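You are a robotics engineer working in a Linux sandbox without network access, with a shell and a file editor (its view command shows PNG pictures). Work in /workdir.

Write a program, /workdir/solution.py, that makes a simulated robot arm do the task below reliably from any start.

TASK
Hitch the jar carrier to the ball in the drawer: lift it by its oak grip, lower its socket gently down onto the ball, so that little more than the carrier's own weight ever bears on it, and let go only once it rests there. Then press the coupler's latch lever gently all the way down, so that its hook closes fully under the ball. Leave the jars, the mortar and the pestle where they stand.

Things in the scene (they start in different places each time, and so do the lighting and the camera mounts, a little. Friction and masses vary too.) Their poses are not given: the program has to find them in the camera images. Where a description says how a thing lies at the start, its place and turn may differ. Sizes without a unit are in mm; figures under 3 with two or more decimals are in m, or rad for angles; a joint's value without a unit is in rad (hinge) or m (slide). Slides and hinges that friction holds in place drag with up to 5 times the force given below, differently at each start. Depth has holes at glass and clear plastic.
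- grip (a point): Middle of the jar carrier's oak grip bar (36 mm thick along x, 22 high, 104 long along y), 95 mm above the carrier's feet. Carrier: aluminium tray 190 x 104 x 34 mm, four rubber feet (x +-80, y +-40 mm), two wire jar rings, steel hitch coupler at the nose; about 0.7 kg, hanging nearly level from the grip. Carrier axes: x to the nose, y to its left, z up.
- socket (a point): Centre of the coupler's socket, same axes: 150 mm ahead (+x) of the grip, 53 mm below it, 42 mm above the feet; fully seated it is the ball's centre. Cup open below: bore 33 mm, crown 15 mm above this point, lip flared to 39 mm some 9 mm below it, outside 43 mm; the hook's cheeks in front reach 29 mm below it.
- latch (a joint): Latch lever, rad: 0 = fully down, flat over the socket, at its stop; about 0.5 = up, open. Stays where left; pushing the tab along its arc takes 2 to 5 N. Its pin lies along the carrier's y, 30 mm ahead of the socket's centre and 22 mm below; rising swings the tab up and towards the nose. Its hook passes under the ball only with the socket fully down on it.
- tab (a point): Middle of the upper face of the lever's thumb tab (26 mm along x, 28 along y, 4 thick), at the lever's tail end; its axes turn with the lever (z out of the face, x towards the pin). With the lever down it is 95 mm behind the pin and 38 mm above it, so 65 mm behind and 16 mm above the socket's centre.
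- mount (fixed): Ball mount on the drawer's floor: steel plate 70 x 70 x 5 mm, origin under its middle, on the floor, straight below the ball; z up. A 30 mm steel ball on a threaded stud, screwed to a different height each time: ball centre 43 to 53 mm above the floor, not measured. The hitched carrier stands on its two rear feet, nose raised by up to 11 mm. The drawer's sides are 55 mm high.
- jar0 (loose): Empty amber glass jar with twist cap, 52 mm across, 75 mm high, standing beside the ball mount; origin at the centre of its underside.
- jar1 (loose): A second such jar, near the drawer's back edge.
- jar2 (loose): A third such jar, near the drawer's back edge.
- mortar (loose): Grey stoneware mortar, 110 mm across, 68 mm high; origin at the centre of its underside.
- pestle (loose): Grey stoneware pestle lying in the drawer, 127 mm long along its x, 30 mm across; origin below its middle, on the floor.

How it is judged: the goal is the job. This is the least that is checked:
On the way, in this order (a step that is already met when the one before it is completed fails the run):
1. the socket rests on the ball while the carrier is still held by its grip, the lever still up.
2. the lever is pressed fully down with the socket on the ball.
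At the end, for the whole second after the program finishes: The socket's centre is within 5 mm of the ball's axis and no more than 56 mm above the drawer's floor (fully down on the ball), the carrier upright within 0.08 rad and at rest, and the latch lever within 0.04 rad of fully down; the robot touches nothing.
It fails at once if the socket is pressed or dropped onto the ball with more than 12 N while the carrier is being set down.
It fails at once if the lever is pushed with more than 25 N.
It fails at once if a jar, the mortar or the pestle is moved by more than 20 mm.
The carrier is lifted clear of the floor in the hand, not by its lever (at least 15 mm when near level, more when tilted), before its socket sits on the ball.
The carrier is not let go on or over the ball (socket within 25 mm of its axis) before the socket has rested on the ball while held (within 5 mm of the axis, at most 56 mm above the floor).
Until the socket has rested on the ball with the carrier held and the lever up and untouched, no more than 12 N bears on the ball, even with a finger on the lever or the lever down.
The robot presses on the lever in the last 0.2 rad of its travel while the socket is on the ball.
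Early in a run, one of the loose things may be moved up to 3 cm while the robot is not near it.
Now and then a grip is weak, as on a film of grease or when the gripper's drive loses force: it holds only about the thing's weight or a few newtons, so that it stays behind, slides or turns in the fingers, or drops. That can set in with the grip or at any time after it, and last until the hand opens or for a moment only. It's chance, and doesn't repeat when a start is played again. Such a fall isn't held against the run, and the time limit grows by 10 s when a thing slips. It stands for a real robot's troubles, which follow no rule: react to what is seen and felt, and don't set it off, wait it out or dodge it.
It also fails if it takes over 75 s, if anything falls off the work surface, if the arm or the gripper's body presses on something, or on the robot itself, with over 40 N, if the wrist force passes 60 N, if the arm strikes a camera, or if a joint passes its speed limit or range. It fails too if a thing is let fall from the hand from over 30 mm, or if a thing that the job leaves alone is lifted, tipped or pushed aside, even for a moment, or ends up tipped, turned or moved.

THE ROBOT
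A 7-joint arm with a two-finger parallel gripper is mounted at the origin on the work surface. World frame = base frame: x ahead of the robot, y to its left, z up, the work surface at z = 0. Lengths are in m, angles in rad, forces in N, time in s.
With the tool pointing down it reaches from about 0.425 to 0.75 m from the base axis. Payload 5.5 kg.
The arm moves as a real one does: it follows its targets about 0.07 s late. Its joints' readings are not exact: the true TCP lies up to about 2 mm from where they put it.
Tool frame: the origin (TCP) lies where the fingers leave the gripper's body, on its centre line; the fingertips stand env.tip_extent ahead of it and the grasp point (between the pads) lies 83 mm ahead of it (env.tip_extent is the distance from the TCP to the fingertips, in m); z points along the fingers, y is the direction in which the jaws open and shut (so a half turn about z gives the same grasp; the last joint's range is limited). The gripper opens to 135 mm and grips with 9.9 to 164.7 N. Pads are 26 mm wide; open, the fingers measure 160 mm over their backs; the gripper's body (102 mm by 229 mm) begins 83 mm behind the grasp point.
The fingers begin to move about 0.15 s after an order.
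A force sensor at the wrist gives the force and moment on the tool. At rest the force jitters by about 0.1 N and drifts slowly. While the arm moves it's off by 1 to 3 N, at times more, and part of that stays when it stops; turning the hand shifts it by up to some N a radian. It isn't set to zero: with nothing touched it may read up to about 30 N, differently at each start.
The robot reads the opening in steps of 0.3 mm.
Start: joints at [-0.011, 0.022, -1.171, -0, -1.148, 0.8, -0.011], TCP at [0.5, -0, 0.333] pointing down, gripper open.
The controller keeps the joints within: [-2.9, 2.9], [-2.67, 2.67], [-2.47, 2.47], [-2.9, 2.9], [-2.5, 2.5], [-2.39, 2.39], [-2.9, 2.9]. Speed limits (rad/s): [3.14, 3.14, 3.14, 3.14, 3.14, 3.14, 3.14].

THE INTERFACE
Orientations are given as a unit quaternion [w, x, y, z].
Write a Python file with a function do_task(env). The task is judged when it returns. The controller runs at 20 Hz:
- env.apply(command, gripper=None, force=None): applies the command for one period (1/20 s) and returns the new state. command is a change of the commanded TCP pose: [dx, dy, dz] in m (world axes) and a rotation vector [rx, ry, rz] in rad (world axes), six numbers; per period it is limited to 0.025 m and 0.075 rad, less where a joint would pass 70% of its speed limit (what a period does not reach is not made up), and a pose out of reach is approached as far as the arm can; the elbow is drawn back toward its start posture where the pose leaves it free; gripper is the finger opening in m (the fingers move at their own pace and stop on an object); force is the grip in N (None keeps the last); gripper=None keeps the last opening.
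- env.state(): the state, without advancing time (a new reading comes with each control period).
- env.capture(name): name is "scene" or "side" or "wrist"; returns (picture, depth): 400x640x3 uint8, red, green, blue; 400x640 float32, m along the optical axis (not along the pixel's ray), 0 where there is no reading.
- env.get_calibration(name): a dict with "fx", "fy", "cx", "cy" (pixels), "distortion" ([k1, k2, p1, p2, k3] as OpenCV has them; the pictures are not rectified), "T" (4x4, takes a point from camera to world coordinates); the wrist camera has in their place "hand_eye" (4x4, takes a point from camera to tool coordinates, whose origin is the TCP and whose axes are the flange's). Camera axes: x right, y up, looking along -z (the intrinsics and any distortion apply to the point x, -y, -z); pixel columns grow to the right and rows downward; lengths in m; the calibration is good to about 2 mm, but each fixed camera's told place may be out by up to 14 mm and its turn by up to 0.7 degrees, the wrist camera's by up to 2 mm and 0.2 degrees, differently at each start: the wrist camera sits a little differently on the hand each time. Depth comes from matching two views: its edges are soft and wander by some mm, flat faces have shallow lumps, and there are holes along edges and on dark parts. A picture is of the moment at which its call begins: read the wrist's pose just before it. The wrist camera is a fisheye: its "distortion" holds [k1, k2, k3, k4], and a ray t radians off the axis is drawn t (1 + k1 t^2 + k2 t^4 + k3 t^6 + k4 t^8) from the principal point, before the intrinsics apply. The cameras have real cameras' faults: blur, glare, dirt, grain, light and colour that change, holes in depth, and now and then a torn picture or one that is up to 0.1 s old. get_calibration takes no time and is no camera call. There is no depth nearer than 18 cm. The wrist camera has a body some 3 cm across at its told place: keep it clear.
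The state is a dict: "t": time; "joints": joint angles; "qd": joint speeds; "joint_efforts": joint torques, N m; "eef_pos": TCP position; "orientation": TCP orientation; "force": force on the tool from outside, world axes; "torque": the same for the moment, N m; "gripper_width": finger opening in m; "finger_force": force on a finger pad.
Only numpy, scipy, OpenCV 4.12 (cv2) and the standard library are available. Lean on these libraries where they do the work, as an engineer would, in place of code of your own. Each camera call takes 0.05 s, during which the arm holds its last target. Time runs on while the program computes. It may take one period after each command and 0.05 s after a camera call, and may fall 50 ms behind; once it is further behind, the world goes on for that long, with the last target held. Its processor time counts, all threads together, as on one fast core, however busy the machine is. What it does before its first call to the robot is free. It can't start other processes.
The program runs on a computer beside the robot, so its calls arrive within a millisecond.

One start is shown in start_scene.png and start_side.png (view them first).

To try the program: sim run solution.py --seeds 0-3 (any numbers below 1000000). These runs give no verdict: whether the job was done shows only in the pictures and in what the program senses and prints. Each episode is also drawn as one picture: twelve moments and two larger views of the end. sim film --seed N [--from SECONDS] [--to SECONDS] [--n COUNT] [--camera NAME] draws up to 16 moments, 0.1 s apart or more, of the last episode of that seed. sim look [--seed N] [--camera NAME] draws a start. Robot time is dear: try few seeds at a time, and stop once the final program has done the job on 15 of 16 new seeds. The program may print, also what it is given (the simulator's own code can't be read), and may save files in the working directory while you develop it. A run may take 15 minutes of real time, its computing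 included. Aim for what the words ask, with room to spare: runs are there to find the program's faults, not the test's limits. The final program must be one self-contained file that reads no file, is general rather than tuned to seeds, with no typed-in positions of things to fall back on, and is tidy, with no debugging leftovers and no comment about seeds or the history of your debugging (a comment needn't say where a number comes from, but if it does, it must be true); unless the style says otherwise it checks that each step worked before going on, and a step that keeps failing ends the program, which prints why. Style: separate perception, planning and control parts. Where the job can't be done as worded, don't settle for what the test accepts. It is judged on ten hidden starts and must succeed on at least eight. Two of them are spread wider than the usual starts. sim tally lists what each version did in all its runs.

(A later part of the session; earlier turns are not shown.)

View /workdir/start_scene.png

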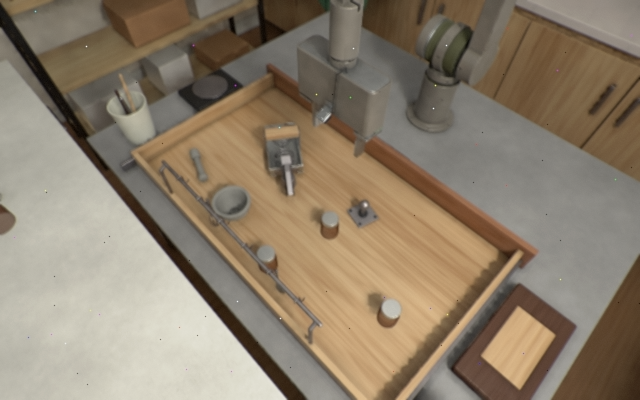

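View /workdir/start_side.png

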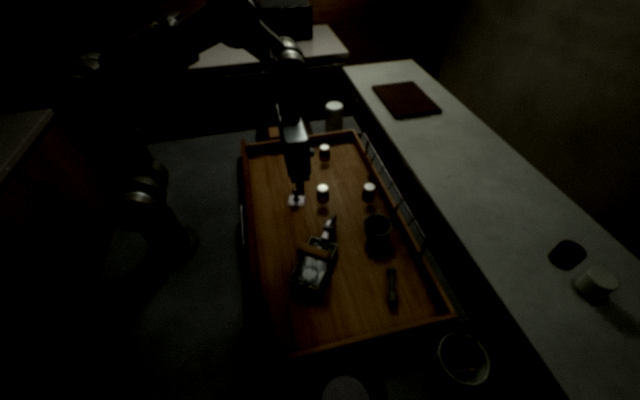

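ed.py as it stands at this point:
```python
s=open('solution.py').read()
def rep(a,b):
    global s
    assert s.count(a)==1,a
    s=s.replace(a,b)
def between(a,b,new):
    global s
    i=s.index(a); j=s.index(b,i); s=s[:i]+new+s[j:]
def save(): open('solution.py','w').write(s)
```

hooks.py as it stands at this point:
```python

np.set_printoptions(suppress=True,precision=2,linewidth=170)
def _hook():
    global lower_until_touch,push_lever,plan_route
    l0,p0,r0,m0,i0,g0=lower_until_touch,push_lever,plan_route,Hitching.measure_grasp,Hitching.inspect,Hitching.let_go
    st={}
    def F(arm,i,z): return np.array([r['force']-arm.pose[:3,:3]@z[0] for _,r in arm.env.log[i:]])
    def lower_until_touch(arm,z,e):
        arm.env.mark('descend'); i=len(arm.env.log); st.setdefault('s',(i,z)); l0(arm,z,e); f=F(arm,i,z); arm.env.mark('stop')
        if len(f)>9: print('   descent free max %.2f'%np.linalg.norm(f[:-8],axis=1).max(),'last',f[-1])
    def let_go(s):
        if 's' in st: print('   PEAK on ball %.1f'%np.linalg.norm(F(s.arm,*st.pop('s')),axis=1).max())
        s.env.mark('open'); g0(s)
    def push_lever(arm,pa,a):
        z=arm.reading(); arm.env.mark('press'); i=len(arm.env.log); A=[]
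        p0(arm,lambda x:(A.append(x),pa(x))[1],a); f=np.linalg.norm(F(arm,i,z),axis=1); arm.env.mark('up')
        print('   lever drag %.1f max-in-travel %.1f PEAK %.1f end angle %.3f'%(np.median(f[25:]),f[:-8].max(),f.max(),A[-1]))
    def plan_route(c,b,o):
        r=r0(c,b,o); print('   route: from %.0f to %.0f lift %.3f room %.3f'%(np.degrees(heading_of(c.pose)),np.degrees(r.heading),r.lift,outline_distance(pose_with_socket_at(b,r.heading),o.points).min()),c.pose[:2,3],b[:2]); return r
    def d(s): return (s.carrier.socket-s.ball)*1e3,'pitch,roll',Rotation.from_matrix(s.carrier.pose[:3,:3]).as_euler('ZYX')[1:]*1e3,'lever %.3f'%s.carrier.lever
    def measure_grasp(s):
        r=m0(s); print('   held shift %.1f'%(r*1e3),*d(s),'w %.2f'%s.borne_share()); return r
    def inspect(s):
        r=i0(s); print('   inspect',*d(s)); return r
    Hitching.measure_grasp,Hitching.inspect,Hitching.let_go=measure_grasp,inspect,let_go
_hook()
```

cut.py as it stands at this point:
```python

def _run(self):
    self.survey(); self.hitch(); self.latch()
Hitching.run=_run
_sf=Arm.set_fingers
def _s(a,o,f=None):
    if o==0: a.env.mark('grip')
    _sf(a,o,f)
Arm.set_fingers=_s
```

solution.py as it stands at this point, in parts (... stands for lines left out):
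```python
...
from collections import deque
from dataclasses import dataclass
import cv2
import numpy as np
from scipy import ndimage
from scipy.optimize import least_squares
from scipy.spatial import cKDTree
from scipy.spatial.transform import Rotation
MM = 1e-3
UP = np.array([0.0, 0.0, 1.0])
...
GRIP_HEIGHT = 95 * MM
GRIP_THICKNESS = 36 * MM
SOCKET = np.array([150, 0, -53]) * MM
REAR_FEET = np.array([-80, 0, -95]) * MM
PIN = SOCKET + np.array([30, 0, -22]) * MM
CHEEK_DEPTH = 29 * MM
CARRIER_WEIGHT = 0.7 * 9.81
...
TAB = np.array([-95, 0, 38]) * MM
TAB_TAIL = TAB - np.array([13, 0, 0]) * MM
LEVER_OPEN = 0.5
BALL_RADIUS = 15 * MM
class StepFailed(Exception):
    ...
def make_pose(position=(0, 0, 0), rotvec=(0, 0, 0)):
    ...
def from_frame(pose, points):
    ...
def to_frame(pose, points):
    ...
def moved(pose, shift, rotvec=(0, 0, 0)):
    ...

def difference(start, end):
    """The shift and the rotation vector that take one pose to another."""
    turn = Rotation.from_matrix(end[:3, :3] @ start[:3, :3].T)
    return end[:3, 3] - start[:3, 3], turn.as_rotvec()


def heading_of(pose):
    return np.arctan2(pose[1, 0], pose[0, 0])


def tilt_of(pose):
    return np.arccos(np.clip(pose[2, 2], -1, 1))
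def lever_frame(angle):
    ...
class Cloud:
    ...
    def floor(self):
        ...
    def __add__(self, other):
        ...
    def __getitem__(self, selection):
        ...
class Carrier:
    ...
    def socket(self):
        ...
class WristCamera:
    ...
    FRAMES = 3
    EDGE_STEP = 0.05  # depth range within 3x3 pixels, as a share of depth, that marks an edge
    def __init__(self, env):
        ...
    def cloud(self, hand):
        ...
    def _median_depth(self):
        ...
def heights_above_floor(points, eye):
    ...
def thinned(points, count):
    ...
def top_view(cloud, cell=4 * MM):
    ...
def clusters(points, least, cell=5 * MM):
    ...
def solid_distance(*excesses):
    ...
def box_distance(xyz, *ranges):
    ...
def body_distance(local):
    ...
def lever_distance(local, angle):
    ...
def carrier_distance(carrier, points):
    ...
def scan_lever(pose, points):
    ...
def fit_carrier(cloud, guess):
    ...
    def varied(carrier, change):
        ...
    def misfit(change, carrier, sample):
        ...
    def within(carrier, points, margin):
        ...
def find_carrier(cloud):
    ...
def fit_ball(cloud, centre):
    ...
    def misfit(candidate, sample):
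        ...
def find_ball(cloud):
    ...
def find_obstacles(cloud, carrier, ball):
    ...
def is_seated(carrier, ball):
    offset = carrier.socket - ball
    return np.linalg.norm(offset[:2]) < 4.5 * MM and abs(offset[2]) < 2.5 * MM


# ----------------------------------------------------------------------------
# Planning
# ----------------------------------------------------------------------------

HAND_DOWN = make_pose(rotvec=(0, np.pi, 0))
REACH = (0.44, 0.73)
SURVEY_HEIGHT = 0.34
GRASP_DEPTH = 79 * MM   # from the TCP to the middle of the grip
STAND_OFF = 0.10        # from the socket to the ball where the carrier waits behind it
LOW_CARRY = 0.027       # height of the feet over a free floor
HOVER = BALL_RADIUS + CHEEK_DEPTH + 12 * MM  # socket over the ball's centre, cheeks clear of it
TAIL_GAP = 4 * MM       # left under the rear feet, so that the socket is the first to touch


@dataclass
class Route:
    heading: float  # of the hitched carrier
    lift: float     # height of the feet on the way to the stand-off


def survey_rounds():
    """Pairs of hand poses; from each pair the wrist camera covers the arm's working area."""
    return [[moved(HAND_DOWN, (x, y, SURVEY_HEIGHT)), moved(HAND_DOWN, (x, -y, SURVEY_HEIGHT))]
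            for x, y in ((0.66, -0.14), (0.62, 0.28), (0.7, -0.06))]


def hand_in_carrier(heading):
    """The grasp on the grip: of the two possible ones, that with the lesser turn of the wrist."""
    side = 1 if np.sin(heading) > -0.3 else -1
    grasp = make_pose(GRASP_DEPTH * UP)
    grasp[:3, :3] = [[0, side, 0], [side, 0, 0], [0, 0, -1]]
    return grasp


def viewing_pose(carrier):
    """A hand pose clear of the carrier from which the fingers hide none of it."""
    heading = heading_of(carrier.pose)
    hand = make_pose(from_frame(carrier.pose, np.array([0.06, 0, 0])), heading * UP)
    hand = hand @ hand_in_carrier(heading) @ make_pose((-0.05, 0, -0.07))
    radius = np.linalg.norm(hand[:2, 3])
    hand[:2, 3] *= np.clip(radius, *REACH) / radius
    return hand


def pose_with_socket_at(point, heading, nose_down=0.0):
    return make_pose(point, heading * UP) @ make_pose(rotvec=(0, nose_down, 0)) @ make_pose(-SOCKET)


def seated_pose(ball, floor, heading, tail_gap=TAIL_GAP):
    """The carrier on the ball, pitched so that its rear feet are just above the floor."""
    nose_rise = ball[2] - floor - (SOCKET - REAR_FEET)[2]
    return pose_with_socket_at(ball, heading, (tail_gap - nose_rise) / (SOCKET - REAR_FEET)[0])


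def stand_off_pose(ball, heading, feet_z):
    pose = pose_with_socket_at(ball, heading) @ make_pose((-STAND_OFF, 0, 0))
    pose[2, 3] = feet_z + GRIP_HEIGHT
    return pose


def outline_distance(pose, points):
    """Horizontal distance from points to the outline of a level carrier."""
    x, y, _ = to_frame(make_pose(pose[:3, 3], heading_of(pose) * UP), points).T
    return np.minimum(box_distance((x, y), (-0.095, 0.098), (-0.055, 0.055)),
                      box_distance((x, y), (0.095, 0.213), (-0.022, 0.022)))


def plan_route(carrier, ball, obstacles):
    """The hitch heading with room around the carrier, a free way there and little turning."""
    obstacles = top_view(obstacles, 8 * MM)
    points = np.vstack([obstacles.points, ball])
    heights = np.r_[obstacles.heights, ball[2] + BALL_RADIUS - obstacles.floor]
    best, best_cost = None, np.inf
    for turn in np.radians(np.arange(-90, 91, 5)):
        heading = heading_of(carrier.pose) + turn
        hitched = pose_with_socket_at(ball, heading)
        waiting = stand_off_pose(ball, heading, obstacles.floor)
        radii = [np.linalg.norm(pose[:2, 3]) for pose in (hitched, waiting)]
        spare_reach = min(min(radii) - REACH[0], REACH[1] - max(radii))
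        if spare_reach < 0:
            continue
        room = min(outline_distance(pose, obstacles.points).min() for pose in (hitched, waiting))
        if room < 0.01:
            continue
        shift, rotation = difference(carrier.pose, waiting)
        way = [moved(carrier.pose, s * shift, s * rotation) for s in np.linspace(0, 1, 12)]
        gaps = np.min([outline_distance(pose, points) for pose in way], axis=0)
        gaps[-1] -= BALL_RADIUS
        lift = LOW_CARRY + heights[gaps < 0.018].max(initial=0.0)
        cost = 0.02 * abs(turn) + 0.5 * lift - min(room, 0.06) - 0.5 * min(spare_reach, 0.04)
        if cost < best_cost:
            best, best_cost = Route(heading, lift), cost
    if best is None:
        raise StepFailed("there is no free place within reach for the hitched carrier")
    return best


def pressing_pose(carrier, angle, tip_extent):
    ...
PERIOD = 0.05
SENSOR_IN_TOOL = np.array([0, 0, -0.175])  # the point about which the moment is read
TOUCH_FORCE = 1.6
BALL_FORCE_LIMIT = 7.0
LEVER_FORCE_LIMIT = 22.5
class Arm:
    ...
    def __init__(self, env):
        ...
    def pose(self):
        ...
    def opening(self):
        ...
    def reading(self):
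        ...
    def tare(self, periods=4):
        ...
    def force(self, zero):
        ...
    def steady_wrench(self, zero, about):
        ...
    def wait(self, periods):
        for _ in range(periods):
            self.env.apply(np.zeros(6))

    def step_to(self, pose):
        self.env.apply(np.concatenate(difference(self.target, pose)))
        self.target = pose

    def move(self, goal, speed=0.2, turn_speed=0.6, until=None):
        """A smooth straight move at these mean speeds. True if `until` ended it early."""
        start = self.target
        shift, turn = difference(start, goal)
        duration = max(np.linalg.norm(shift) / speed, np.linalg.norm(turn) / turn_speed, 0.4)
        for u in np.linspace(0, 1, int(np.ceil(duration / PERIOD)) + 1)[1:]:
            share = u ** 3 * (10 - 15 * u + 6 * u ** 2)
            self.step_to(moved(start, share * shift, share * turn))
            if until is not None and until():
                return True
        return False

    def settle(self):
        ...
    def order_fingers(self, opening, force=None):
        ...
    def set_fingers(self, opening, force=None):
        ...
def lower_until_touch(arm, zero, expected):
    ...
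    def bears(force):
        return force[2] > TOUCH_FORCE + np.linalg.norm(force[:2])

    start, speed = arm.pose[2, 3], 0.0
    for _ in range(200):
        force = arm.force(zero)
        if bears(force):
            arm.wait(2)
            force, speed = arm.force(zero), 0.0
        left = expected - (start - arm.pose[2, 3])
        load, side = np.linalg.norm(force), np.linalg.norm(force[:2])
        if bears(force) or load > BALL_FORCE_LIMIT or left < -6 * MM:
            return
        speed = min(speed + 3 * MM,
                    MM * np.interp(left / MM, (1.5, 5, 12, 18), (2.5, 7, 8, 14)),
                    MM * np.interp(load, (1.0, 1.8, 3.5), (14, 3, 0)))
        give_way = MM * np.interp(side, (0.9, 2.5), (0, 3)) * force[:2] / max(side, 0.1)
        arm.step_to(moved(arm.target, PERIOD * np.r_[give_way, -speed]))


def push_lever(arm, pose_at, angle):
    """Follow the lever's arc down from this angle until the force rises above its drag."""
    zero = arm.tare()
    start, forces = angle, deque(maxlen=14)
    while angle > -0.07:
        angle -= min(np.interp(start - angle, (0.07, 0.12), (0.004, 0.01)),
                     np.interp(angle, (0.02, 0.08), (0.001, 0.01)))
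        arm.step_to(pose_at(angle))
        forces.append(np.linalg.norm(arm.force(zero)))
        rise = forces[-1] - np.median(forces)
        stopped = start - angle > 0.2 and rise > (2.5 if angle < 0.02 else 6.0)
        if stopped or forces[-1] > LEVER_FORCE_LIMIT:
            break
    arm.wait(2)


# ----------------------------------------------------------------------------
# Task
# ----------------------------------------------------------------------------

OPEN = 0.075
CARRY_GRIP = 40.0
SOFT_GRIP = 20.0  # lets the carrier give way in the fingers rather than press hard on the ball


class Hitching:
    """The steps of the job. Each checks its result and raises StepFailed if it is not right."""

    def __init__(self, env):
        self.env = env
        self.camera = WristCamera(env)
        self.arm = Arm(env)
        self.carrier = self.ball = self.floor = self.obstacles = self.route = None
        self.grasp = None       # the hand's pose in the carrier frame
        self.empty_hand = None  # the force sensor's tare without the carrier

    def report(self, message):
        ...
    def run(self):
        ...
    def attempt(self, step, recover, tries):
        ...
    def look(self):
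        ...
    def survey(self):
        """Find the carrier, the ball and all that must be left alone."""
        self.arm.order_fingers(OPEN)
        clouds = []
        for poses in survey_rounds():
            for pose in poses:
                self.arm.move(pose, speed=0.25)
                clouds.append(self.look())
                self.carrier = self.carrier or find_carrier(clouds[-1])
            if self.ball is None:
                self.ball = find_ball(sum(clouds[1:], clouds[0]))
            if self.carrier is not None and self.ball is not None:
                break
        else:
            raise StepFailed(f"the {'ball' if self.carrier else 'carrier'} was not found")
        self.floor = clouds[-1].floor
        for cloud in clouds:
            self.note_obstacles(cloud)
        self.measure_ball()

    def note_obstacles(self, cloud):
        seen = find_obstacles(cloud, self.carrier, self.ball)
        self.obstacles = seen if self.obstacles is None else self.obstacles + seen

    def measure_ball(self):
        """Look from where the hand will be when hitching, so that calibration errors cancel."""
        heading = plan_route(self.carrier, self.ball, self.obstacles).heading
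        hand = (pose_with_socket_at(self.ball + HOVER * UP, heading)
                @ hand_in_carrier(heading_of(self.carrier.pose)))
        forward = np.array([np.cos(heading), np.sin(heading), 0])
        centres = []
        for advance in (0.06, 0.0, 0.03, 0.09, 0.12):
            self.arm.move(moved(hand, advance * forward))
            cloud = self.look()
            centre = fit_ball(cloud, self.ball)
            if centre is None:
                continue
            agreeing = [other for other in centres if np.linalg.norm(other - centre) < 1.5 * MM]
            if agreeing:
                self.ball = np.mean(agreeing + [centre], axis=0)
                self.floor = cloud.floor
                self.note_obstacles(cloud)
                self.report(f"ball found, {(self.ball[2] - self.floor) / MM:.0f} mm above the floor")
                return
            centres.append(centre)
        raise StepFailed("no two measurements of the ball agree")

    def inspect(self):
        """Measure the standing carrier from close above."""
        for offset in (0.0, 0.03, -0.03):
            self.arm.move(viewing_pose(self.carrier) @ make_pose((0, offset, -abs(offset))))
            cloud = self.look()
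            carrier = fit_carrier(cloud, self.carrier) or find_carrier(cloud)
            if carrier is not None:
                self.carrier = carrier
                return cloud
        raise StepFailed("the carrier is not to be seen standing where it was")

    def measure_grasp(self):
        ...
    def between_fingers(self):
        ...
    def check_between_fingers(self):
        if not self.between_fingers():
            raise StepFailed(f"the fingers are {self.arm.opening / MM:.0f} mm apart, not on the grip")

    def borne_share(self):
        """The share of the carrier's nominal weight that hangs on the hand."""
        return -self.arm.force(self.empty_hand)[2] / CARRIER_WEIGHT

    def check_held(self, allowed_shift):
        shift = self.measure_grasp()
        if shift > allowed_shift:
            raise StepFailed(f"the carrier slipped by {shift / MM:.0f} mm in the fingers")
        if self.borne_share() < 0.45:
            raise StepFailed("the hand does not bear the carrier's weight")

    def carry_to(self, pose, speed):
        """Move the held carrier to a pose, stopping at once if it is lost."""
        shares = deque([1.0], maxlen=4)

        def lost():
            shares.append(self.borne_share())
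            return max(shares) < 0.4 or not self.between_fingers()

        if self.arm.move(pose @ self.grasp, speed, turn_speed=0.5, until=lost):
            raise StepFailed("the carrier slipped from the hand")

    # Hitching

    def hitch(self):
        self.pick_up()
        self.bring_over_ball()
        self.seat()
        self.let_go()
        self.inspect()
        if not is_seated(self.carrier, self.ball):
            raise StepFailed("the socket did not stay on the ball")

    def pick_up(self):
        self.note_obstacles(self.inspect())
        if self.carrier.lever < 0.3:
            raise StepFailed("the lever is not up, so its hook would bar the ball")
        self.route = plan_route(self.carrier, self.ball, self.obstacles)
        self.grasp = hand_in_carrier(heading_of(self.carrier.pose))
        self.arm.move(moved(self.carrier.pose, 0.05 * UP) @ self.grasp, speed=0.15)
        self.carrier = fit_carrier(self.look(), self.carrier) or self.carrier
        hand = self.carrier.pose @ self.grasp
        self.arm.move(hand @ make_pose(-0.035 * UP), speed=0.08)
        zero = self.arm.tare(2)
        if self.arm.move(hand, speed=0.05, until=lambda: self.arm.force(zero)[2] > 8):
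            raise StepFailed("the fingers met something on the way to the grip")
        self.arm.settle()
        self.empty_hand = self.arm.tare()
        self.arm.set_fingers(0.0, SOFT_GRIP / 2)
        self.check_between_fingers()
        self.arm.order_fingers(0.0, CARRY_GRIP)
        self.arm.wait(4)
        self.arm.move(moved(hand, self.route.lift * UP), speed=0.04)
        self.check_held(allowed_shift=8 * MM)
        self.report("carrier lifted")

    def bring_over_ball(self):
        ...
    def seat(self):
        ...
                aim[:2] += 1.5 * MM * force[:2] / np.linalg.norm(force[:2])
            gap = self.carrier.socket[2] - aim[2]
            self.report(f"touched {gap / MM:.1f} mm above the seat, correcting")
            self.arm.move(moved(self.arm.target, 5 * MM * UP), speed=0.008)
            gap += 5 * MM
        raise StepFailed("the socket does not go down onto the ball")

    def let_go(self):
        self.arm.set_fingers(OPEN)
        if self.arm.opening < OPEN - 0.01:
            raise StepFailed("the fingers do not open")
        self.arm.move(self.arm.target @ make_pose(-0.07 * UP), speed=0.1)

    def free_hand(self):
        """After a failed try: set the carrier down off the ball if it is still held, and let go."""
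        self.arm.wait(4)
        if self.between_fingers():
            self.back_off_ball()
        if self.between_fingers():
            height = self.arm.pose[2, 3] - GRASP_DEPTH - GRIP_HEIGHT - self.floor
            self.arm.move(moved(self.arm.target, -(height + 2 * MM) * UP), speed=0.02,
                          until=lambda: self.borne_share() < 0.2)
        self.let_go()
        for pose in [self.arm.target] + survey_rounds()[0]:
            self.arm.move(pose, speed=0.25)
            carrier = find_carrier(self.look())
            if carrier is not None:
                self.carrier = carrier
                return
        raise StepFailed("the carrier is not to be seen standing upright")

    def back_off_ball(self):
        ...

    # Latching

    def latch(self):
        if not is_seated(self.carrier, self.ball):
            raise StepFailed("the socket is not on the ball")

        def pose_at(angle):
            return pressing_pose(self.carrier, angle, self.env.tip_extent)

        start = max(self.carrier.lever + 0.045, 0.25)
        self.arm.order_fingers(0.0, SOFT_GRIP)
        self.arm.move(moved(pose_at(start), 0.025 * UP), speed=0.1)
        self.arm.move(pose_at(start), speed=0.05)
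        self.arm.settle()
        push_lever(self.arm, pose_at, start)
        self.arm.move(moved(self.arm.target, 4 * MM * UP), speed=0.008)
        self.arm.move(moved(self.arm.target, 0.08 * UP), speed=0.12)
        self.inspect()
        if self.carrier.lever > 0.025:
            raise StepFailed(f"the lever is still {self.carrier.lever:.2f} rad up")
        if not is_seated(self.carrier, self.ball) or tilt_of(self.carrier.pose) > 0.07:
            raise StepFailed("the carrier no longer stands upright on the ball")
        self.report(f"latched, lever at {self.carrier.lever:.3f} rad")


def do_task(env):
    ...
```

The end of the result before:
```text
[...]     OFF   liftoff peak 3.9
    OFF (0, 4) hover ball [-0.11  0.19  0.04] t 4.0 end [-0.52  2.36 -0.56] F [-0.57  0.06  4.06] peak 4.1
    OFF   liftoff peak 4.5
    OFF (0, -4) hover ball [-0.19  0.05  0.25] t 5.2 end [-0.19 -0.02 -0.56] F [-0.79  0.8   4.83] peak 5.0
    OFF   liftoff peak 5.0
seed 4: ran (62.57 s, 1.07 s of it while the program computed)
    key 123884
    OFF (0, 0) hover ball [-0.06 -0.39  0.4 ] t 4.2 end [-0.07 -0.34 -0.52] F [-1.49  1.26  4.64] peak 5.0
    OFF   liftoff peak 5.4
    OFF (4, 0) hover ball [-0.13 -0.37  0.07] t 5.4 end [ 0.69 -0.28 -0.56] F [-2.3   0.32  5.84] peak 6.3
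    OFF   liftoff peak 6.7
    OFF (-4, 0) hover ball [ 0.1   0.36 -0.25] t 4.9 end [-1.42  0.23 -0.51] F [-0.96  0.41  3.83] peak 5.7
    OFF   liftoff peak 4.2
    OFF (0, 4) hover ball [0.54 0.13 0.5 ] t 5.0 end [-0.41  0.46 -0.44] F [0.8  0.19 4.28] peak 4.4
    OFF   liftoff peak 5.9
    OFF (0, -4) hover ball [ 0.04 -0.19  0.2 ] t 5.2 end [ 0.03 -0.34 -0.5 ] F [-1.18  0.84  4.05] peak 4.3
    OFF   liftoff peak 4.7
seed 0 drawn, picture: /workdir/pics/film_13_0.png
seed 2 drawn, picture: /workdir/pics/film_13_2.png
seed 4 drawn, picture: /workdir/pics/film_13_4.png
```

```bash
cd /workdir; python3 - <<'E'
from ed import *
# planning
rep('REACH = (0.44, 0.73)','REACH = (0.43, 0.74)')
rep('''first to touch
''','''first to touch
# Seen from one side, the cup appears nearer the camera than touching its bore shows it to be.
AIM_BACK, AIM_TO_CAMERA = 0.4 * MM, 0.9 * MM
''')
between('    heading: float  #','def survey_rounds','''    heading: float   # of the hitched carrier
    lift: float      # height of the feet on the way to the stand-off
    bow: np.ndarray  # how far the middle of that way lies off the straight line


''')
between('def viewing_pose','def pose_with_socket_at','''def within_reach(hand):
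    radius = np.linalg.norm(hand[:2, 3])
    return moved(hand, np.r_[hand[:2, 3] * (np.clip(radius, *REACH) / radius - 1), 0])


def viewing_pose(carrier, grasp):
    """A hand pose clear of the carrier from which the fingers hide none of it."""
    middle = make_pose(from_frame(carrier.pose, np.array([0.06, 0, 0])),
                       heading_of(carrier.pose) * UP)
    return within_reach(middle @ grasp @ make_pose((-0.05, 0, -0.07)))


def ball_viewing_poses(ball, heading, grasp):
    """Hand poses near the one for hitching, so that most calibration errors cancel."""
    hover = pose_with_socket_at(ball + HOVER * UP, heading)
    return [within_reach(hover @ make_pose((advance, 0, 0)) @ grasp)
            for advance in (0.06, 0.0, 0.03, 0.09, 0.12)]


''')
rep('''def stand_off_pose(''','''def aim_point(ball, heading, grasp):
    """Where the socket is seen when it is centred on the ball."""
    offset = AIM_TO_CAMERA * grasp[:3, 0] - [AIM_BACK, 0, 0]
    return from_frame(make_pose(ball, heading * UP), offset)


def stand_off_pose(''')
rep('''def heading_of''','''def on_the_way(start, end, share, bow=0.0):
    """The pose part of the way along a line that is bowed sideways by a vector."""
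    shift, turn = difference(start, end)
    return moved(start, share * shift + 4 * share * (1 - share) * bow, share * turn)


def heading_of''')
between('def plan_route','# -----','''def spare_reach(poses):
    radii = [np.linalg.norm(pose[:2, 3]) for pose in poses]
    return min(min(radii) - REACH[0], REACH[1] - max(radii))


def plan_way(start, end, obstacles):
    """The lift and bow of the lowest way between two carrier poses, round things or over them."""
    margins = np.clip(outline_distance(start, obstacles.points) - 3 * MM, 0.008, 0.02)
    sideways = np.cross(UP, end[:3, 3] - start[:3, 3])
    sideways /= max(np.linalg.norm(sideways), MM)
    ways = []
    for bow in np.outer((0, 0.03, -0.03, 0.06, -0.06), sideways):
        poses = [on_the_way(start, end, share, bow) for share in np.linspace(0, 1, 14)]
        if ways and spare_reach(poses[1:-1]) < 0:
            continue
        gaps = np.min([outline_distance(pose, obstacles.points) for pose in poses], axis=0)
        in_the_way = obstacles.heights[gaps < margins]
        if len(in_the_way) == 0:
            return LOW_CARRY, bow
        ways.append((LOW_CARRY + round(in_the_way.max(), 2), bow))
    return min(ways, key=lambda way: way[0])


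def plan_route(carrier, grasp, ball, obstacles):
    """The hitch heading with room around the carrier, a low way there and little turning."""
    obstacles = top_view(obstacles, 8 * MM)
    around = np.linspace(0, 2 * np.pi, 12)
    rim = ball + BALL_RADIUS * np.c_[np.cos(around), np.sin(around), np.ones(12)]
    with_ball = obstacles + Cloud(rim, rim[:, 2] - obstacles.floor)
    best, best_cost = None, np.inf
    for turn in np.radians(sorted(range(-120, 121, 5), key=abs)):
        heading = heading_of(carrier.pose) + turn
        hitched = pose_with_socket_at(ball, heading)
        waiting = stand_off_pose(ball, heading, obstacles.floor)
        wrist_turn = np.linalg.norm(difference(HAND_DOWN, hitched @ grasp)[1])
        reach = spare_reach([hitched, waiting])
        room = min(outline_distance(pose, obstacles.points).min() for pose in (hitched, waiting))
        cost = 0.02 * abs(turn) - min(room, 0.06) - 0.5 * min(reach, 0.05)
        if wrist_turn > 1.9 or reach < 0 or room < 0.006 or cost > best_cost:
            continue
        lift, bow = plan_way(carrier.pose, waiting, with_ball)
        cost += 0.25 * (lift - LOW_CARRY)
        if cost < best_cost:
            best, best_cost = Route(heading, lift, bow), cost
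    if best is None:
        raise StepFailed("there is no free place within reach for the hitched carrier")
    return best


class LeverArc:
    """The arc along which the upright, closed fingers push the tail edge of the tab."""

    def __init__(self, carrier, grasp, tip_extent):
        self.pin = carrier.pose @ make_pose(PIN)
        self.hand_at_edge = grasp.copy()
        self.hand_at_edge[:3, 3] = [grasp[0, 3] + 5 * MM, 0, tip_extent]

    def hand_pose(self, angle):
        edge = lever_frame(angle)[:3, :3] @ TAB_TAIL
        return self.pin @ make_pose(edge) @ self.hand_at_edge

    def angle_at(self, hand):
        """The lever angle at which the tab's edge is level with the fingertips."""
        height = to_frame(self.pin, hand[:3, 3])[2] - self.hand_at_edge[2, 3]
        radius = np.linalg.norm(TAB_TAIL)
        return np.arcsin(np.clip(height / radius, -1, 1)) - np.arcsin(TAB_TAIL[2] / radius)

    def idle_force(self, force, angle):
        """The level push that stands for the part of a force which does not turn the lever."""
        radial = lever_frame(angle)[:3, :3] @ TAB_TAIL / np.linalg.norm(TAB_TAIL)
        local = force @ self.pin[:3, :3]
        return self.pin[:3, :3] @ [-local @ radial, local[1], 0]


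''')
# control
between('    def move(self','            if until is not None','''    def move(self, goal, speed=0.2, turn_speed=0.6, bow=0.0, until=None):
        """A smooth move at these mean speeds. True if `until` ended it early."""
        start = self.target
        length, angle = np.linalg.norm(difference(start, goal), axis=1)
        duration = max((length + 2 * np.linalg.norm(bow)) / speed, angle / turn_speed, 0.4)
        for u in np.linspace(0, 1, int(np.ceil(duration / PERIOD)) + 1)[1:]:
            self.step_to(on_the_way(start, goal, u ** 3 * (10 - 15 * u + 6 * u ** 2), bow))
''')
rep('(1.5, 5, 12, 18), (2.5, 7, 8, 14)','(1.5, 5, 13, 19), (2, 7, 7, 14)')
rep('TOUCH_FORCE + np.linalg.norm(force[:2])','TOUCH_FORCE + 0.8 * np.linalg.norm(force[:2])')
between('def push_lever','# -----','''def push_lever(arm, arc, angle, touch_angle):
    """Follow the arc down from an angle until the force rises above the lever's drag."""
    zero = arm.tare()
    forces, given_way = deque(maxlen=14), np.zeros(3)
    reached = arc.angle_at(arm.pose)
    while reached > -0.06 and angle > -0.12:
        angle -= min(np.interp(abs(reached - touch_angle), (0.04, 0.1), (0.004, 0.009)),
                     np.interp(reached, (0.015, 0.08), (0.001, 0.009)))
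        arm.step_to(moved(arc.hand_pose(angle), given_way))
        force, reached = arm.force(zero), arc.angle_at(arm.pose)
        given_way += 0.8 * MM * PERIOD * arc.idle_force(force, reached)
        given_way *= 4 * MM / max(np.linalg.norm(given_way), 4 * MM)
        forces.append(np.linalg.norm(force))
        rise = forces[-1] - np.median(forces)
        at_stop = reached < 0.03 and rise > 2.5
        if forces[-1] > LEVER_FORCE_LIMIT or (min(forces) > 1.2 and (at_stop or rise > 7)):
            break
    arm.wait(1)


''')
# task
between('CARRY_GRIP =','class Hitching','''GRIP_FORCE = 20.0  # lets the carrier give way in the fingers rather than press hard on the ball


''')
rep('''        self.grasp = None       # the hand's pose in the carrier frame
''','''        self.planned_grasp = None  # the hand's pose in the carrier frame, as intended
        self.grasp = None          # the same, as last measured
''')
rep('self.empty_hand = None  #','self.empty_hand = None     #')
rep('''        self.floor = clouds[-1].floor
''','''        self.floor = clouds[-1].floor
        self.planned_grasp = hand_in_carrier(heading_of(self.carrier.pose))
''')
between('    def measure_ball','            cloud = self.look()','''    def plan(self):
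        self.route = plan_route(self.carrier, self.planned_grasp, self.ball, self.obstacles)

    def measure_ball(self):
        """Measure the ball from close by until two views agree."""
        self.plan()
        centres = []
        for pose in ball_viewing_poses(self.ball, self.route.heading, self.planned_grasp):
            self.arm.move(pose)
''')
rep('''        for offset in (0.0, 0.03, -0.03):
            self.arm.move(viewing_pose(self.carrier) @''','''        view = viewing_pose(self.carrier, self.planned_grasp)
        for offset in (0.0, 0.03, -0.03):
            self.arm.move(view @''')
between('    def check_held','        """Move the held','''    def check_held(self):
        """The carrier must hang still, nearly level and well between the pads."""
        if self.measure_grasp() > 3 * MM and self.measure_grasp() > 1.2 * MM:
            raise StepFailed("the carrier keeps slipping in the fingers")
        shift, turn = difference(np.linalg.inv(self.planned_grasp), np.linalg.inv(self.grasp))
        if np.linalg.norm(shift) > 9 * MM or np.linalg.norm(turn) > 0.06:
            raise StepFailed("the carrier has slid or turned in the fingers")
        if self.borne_share() < 0.45:
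            raise StepFailed("the hand does not bear the carrier's weight")

    def carry_to(self, pose, speed, bow=0.0):
''')
rep('turn_speed=0.5, until=lost','turn_speed=0.5, bow=bow, until=lost')
rep('''        self.route = plan_route(self.carrier, self.ball, self.obstacles)
        self.grasp = hand_in_carrier(heading_of(self.carrier.pose))
''','''        self.plan()
        self.grasp = self.planned_grasp.copy()
''')
between('        self.arm.set_fingers(0.0, SOFT_GRIP / 2)','    def let_go','''        self.arm.set_fingers(0.0, GRIP_FORCE)
        self.check_between_fingers()
        self.arm.move(moved(hand, self.route.lift * UP), speed=0.04,
                      until=lambda: not self.between_fingers())
        self.check_held()
        # The pads have centred the grip: aim for the same place from now on.
        pads_middle = from_frame(self.grasp, GRASP_DEPTH * UP)
        self.planned_grasp[0, 3] = pads_middle[0]
        self.report("carrier lifted")

    def bring_over_ball(self):
        route = self.route
        self.carry_to(stand_off_pose(self.ball, route.heading, self.floor + route.lift),
                      speed=0.12, bow=route.bow)
        self.check_held()
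        aim = aim_point(self.ball, route.heading, self.planned_grasp)
        hover = moved(seated_pose(aim, self.floor, route.heading), HOVER * UP)
        self.carry_to(moved(hover, -0.8 * STAND_OFF * hover[:3, 0] * [1, 1, 0]), speed=0.08)
        self.carry_to(hover, speed=0.09)
        self.check_held()

    def seat(self):
        """Lower the socket onto the ball; after a touch elsewhere, rise, correct and go again."""
        aim, tail_gap = aim_point(self.ball, self.route.heading, self.planned_grasp), TAIL_GAP
        for _ in range(3):
            goal = seated_pose(aim, self.floor, self.route.heading, tail_gap)
            self.carry_to(moved(goal, APPROACH * UP), speed=0.03)
            self.check_held()
            zero = self.arm.tare()
            lower_until_touch(self.arm, zero, self.carrier.socket[2] - aim[2])
            force, moment = self.arm.steady_wrench(zero, from_frame(goal, REAR_FEET))
            on_nose = -moment @ goal[:3, 1] / (SOCKET - REAR_FEET)[0]
            self.measure_grasp()
            self.check_between_fingers()
            if is_seated(self.carrier, aim) and on_nose > 0.8:
                self.ball = self.carrier.socket
                self.report(f"socket rests on the ball with {force[2]:.1f} N")
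                return
            self.report(f"touched {(self.carrier.socket[2] - aim[2]) / MM:.1f} mm above the seat")
            if on_nose > 0.8:
                aim[:2] += 2 * MM * force[:2] / max(np.linalg.norm(force[:2]), 2.0)
            else:
                tail_gap += 4 * MM
            self.arm.move(moved(self.arm.target, 0.015 * UP), speed=0.02)
        raise StepFailed("the socket does not go down onto the ball")

''')
rep('TAIL_GAP = 4','APPROACH = 26 * MM      # the same where feeling starts, with the lip just above the ball\nTAIL_GAP = 4')
between('            height = self.arm.pose[2, 3] - GRASP_DEPTH','        self.let_go()','''            for feet_height, speed in ((0.03, 0.05), (-2 * MM, 0.02)):
                drop = self.arm.target[2, 3] - GRASP_DEPTH - GRIP_HEIGHT - self.floor - feet_height
                if drop > 0:
                    self.arm.move(moved(self.arm.target, -drop * UP), speed,
                                  until=lambda: self.borne_share() < 0.2)
''')
between('''
        def pose_at(angle)''','        self.arm.move(moved(self.arm.target, 4 * MM','''        arc = LeverArc(self.carrier, self.planned_grasp, self.env.tip_extent)
        start = self.carrier.lever + 0.13
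        self.arm.order_fingers(0.0, GRIP_FORCE)
        above = arc.hand_pose(start)
        above[2, 3] = self.arm.target[2, 3] - 0.015
        self.arm.move(above, speed=0.1)
        self.arm.move(arc.hand_pose(start), speed=0.05)
        self.arm.settle()
        if self.arm.opening > 4 * MM:
            raise StepFailed("the fingers do not close")
        push_lever(self.arm, arc, start, self.carrier.lever)
''')
rep('self.carrier.lever > 0.025','self.carrier.lever > 0.015')
save()
h=open('hooks.py').read().replace('plan_route(c,b,o)','plan_route(c,g,b,o)').replace('r0(c,b,o)','r0(c,g,b,o)').replace('b[:2]); return','b[:2],"bow",r.bow); return')
a=h.index('    def push_lever');b=h.index('    def plan_route')
h=h[:a]+'''    def push_lever(arm,arc,a,t):
        z=arm.reading(); arm.env.mark('press'); i=len(arm.env.log)
        p0(arm,arc,a,t); f=np.linalg.norm(F(arm,i,z),axis=1); arm.env.mark('up')
        print('   lever drag %.1f max-in-travel %.1f PEAK %.1f end angle %.3f'%(np.median(f[25:]),f[:-8].max(),f.max(),arc.angle_at(arm.pose)))
'''+h[b:]
h+='''
_sf=Arm.set_fingers
def _s(a,o,f=None):
    if o==0: a.env.mark('grip')
    _sf(a,o,f)
Arm.set_fingers=_s
'''
open('hooks.py','w').write(h)
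E
rm data/r_*; cat solution.py hooks.py wrap.py > dev.py; sim run dev.py --seeds 2,3,5,7,8,9
```

```text
seed 2: ran (37.59 s, 1.09 s of it while the program computed)
  peaks (forces smoothed over 0.04 s; joint_speed as a share of its limit): {'wrist_N': 13.65, 'joint_speed': 0.42}
  printed:
    key 4111
       route: from 96 to 91 lift 0.027 room 0.030 [ 0.6  -0.13] [0.48 0.2 ] bow [-0. -0.  0.]
      6.0 s  ball found, 49 mm above the floor
       inspect [ 117.82 -167.52   -7.05] pitch,roll [ 2.67 -0.53] lever 0.506
       route: from 96 to 91 lift 0.027 room 0.031 [ 0.62 -0.12] [0.48 0.2 ] bow [-0.01 -0.03  0.  ]
       held shift 1.1 [ 117.81 -169.61   19.81] pitch,roll [ 4.37 -1.88] lever 0.507 w 0.98
     12.3 s  carrier lifted
       held shift 0.5 [   2.19 -100.     20.88] pitch,roll [ 0.06 -1.71] lever 0.506 w 1.00
       held shift 1.0 [-1.75 -0.14 57.63] pitch,roll [-12.79  -2.07] lever 0.507 w 0.97
       held shift 1.4 [ 0.91  0.07 26.7 ] pitch,roll [-13.46   1.54] lever 0.505 w 0.99
       descent free max 1.77 last [-0.49 -0.52  2.92]
       held shift 0.3 [ 0.28 -0.62 -0.68] pitch,roll [-13.25   1.3 ] lever 0.508 w 0.44
     22.9 s  socket rests on the ball with 3.0 N
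       PEAK on ball 3.7
       inspect [0.37 0.91 0.5 ] pitch,roll [-28.36  -2.  ] lever 0.506
       lever drag 9.2 max-in-travel 9.7 PEAK 13.7 end angle -0.012
       inspect [0.09 0.89 0.31] pitch,roll [-27.34  -1.62] lever -0.007
     36.3 s  latched, lever at -0.007 rad
seed 3: ran (39.53 s, 1.03 s of it while the program computed)
  peaks (forces smoothed over 0.04 s; joint_speed as a share of its limit): {'wrist_N': 8.67, 'joint_speed': 0.41}
  printed:
    key 49504
       route: from 99 to 99 lift 0.027 room 0.050 [ 0.62 -0.26] [0.43 0.25] bow [-0. -0.  0.]
      6.0 s  ball found, 44 mm above the floor
       inspect [ 182.77 -370.38   -1.95] pitch,roll [ 7.81 -1.4 ] lever 0.478
       route: from 99 to 99 lift 0.097 room 0.049 [ 0.64 -0.27] [0.43 0.25] bow [-0. -0.  0.]
       held shift 2.3 [ 182.85 -370.71   94.54] pitch,roll [ 4.77 -2.91] lever 0.478 w 1.06
     14.7 s  carrier lifted
       held shift 0.4 [ 16.01 -99.66  95.63] pitch,roll [ 1.3  -2.75] lever 0.478 w 1.02
       held shift 0.9 [ 0.3   0.08 56.92] pitch,roll [ 8.37 -4.7 ] lever 0.479 w 1.03
       held shift 0.3 [-0.3  -0.89 26.38] pitch,roll [10.31 -0.45] lever 0.479 w 1.04
       descent free max 0.89 last [-0.21 -0.19  2.82]
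       held shift 0.6 [-0.23 -0.75 -0.19] pitch,roll [ 8.19 -1.63] lever 0.478 w 0.57
     26.1 s  socket rests on the ball with 3.0 N
       PEAK on ball 3.6
       inspect [ 0.36 -0.58 -0.17] pitch,roll [-1.83 -4.74] lever 0.479
       lever drag 3.7 max-in-travel 4.4 PEAK 8.3 end angle 0.004
       inspect [ 0.73 -0.32 -0.31] pitch,roll [-0.83 -4.08] lever -0.006
     38.2 s  latched, lever at -0.006 rad
seed 5: ran (35.98 s, 1.08 s of it while the program computed)
  peaks (forces smoothed over 0.04 s; joint_speed as a share of its limit): {'wrist_N': 11.59, 'joint_speed': 0.41}
  printed:
    key 23446
       route: from 78 to 78 lift 0.027 room 0.057 [ 0.44 -0.24] [0.52 0.15] bow [-0.  0.  0.]
      5.6 s  ball found, 44 mm above the floor
       inspect [ -77.15 -231.78   -1.74] pitch,roll [ 3.24 -1.72] lever 0.532
       route: from 78 to 78 lift 0.027 room 0.057 [ 0.41 -0.23] [0.52 0.15] bow [-0.  0.  0.]
       held shift 2.1 [ -78.69 -232.07   24.69] pitch,roll [ 4.93 -0.89] lever 0.533 w 0.99
     11.8 s  carrier lifted
       held shift 0.3 [-21.42 -98.25  26.16] pitch,roll [ 1.01 -1.48] lever 0.531 w 1.00
       held shift 0.8 [-1.    0.33 56.63] pitch,roll [10.03 -1.01] lever 0.532 w 1.00
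       held shift 1.1 [-0.21 -1.69 26.14] pitch,roll [13.52 -0.65] lever 0.534 w 0.97
       descent free max 1.49 last [-0.19 -0.81  2.69]
       held shift 0.5 [ 0.17 -1.14 -0.39] pitch,roll [10.   -1.14] lever 0.534 w 0.45
     22.2 s  socket rests on the ball with 3.0 N
       PEAK on ball 3.7
       inspect [0.09 0.52 0.3 ] pitch,roll [-4.15 -4.23] lever 0.534
       lever drag 6.7 max-in-travel 7.2 PEAK 11.6 end angle 0.004
       inspect [-0.49  0.15 -0.02] pitch,roll [-1.93 -2.73] lever -0.006
     34.7 s  latched, lever at -0.006 rad
seed 7: ran (39.55 s, 1.0 s of it while the program computed)
  peaks (forces smoothed over 0.04 s; joint_speed as a share of its limit): {'wrist_N': 9.46, 'joint_speed': 0.39}
  printed:
    key 29333
       route: from 78 to 88 lift 0.027 room 0.039 [ 0.54 -0.29] [0.47 0.29] bow [-0. -0.  0.]
      6.0 s  ball found, 46 mm above the floor
       inspect [  81.4  -435.55   -4.22] pitch,roll [ 4.03 -4.07] lever 0.498
       route: from 78 to 93 lift 0.027 room 0.033 [ 0.52 -0.3 ] [0.47 0.29] bow [-0. -0.  0.]
       held shift 2.0 [  79.94 -437.65   22.76] pitch,roll [ 5.15 -3.91] lever 0.496 w 0.97
     13.5 s  carrier lifted
       held shift 0.3 [  6.   -99.92  23.56] pitch,roll [ 0.34 -1.74] lever 0.497 w 1.00
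       held shift 1.2 [-0.69  0.2  56.71] pitch,roll [-1.29  2.29] lever 0.497 w 0.98
       held shift 1.1 [-0.6  -0.59 26.27] pitch,roll [ 0.15 -4.03] lever 0.497 w 0.98
       descent free max 1.21 last [-0.46 -0.91  3.23]
       held shift 0.4 [-0.67 -0.32 -0.38] pitch,roll [-2.24 -4.52] lever 0.498 w 0.35
     25.2 s  socket rests on the ball with 3.6 N
       PEAK on ball 4.4
       inspect [0.37 0.34 0.06] pitch,roll [-13.88  -4.15] lever 0.498
       lever drag 4.4 max-in-travel 5.2 PEAK 9.2 end angle -0.006
       inspect [ 1.29  0.53 -0.03] pitch,roll [-13.36  -5.23] lever -0.006
     38.2 s  latched, lever at -0.006 rad
seed 8: ran (39.23 s, 1.02 s of it while the program computed)
  peaks (forces smoothed over 0.04 s; joint_speed as a share of its limit): {'wrist_N': 13.34, 'joint_speed': 0.37}
  printed:
    key 2403
       route: from 60 to 85 lift 0.027 room 0.065 [ 0.46 -0.29] [0.5 0.3] bow [-0.  0.  0.]
      5.9 s  ball found, 52 mm above the floor
       inspect [  42.09 -458.92  -10.11] pitch,roll [ 2.1  -4.09] lever 0.499
       route: from 60 to 85 lift 0.027 room 0.064 [ 0.47 -0.29] [0.5 0.3] bow [-0.  0.  0.]
       held shift 2.2 [  41.14 -460.96   16.7 ] pitch,roll [ 3.35 -4.9 ] lever 0.497 w 1.03
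     13.1 s  carrier lifted
       held shift 0.7 [ -7.69 -99.48  17.56] pitch,roll [ 0.69 -2.91] lever 0.497 w 1.00
       held shift 0.3 [-1.34  0.52 56.8 ] pitch,roll [-28.06   0.22] lever 0.498 w 1.02
       held shift 0.2 [-0.06 -0.42 26.53] pitch,roll [-26.12  -0.28] lever 0.498 w 0.98
       descent free max 1.22 last [-0.38 -0.81  3.23]
       held shift 0.4 [-0.52  0.33 -0.48] pitch,roll [-28.88  -0.98] lever 0.498 w 0.31
     24.9 s  socket rests on the ball with 3.5 N
       PEAK on ball 4.3
       inspect [ 0.72  0.45 -0.03] pitch,roll [-39.7   -4.22] lever 0.499
       lever drag 8.9 max-in-travel 9.6 PEAK 13.5 end angle -0.005
       inspect [ 0.61 -1.37 -0.14] pitch,roll [-38.85  -4.11] lever -0.007
     37.9 s  latched, lever at -0.007 rad
seed 9: ran (53.56 s, 1.86 s of it while the program computed)
  peaks (forces smoothed over 0.04 s; joint_speed as a share of its limit): {'wrist_N': 10.65, 'joint_speed': 0.46}
  printed:
    key 54248
       route: from 75 to 50 lift 0.027 room 0.049 [ 0.53 -0.14] [0.65 0.12] bow [-0. -0.  0.]
      5.8 s  ball found, 50 mm above the floor
       inspect [ -56.43 -103.13   -8.45] pitch,roll [2.71 0.28] lever 0.495
       route: from 75 to 50 lift 0.027 room 0.049 [ 0.55 -0.13] [0.65 0.12] bow [-0. -0.  0.]
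       held shift 27.9 [ -54.01 -103.94   -8.72] pitch,roll [ 3.66 -0.73] lever 0.493 w 0.06
     11.9 s  hitch failed: the fingers are 1 mm apart, not on the grip
       inspect [ -53.77 -103.76   -8.5 ] pitch,roll [ 3.34 -0.59] lever 0.494
       route: from 75 to 50 lift 0.027 room 0.049 [ 0.55 -0.13] [0.65 0.12] bow [-0. -0.  0.]
     20.2 s  hitch failed: the fingers are 19 mm apart, not on the grip
       inspect [ -53.72 -103.66   -8.58] pitch,roll [ 3.69 -0.48] lever 0.493
       route: from 75 to 50 lift 0.027 room 0.049 [ 0.55 -0.13] [0.65 0.12] bow [-0. -0.  0.]
       held shift 1.2 [ -53.97 -105.06   18.1 ] pitch,roll [ 3.91 -2.25] lever 0.495 w 1.18
     29.4 s  carrier lifted
       held shift 0.4 [-65.62 -76.44  19.21] pitch,roll [1.74 0.04] lever 0.495 w 1.10
       held shift 0.4 [-0.72  1.65 56.51] pitch,roll [-19.53   1.29] lever 0.493 w 1.11
       held shift 0.2 [-0.53 -0.48 26.49] pitch,roll [-17.2   -2.24] lever 0.493 w 1.13
       descent free max 0.83 last [-0.11  0.06  2.82]
       held shift 0.4 [-0.47  0.95 -0.53] pitch,roll [-20.16  -0.03] lever 0.494 w 0.57
     39.8 s  socket rests on the ball with 3.0 N
       PEAK on ball 3.5
       inspect [0.29 0.5  0.32] pitch,roll [-33.58  -0.16] lever 0.493
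       lever drag 2.7 max-in-travel 3.3 PEAK 7.0 end angle -0.009
       inspect [0.58 0.58 0.19] pitch,roll [-32.62  -0.86] lever -0.006
     52.2 s  latched, lever at -0.006 rad
seed 2 drawn, picture: /workdir/pics/film_19_2.png
seed 3 drawn, picture: /workdir/pics/film_19_3.png
seed 5 drawn, picture: /workdir/pics/film_19_5.png
seed 7 drawn, picture: /workdir/pics/film_19_7.png
seed 8 drawn, picture: /workdir/pics/film_19_8.png
seed 9 drawn, picture: /workdir/pics/film_19_9.png
6 run
```

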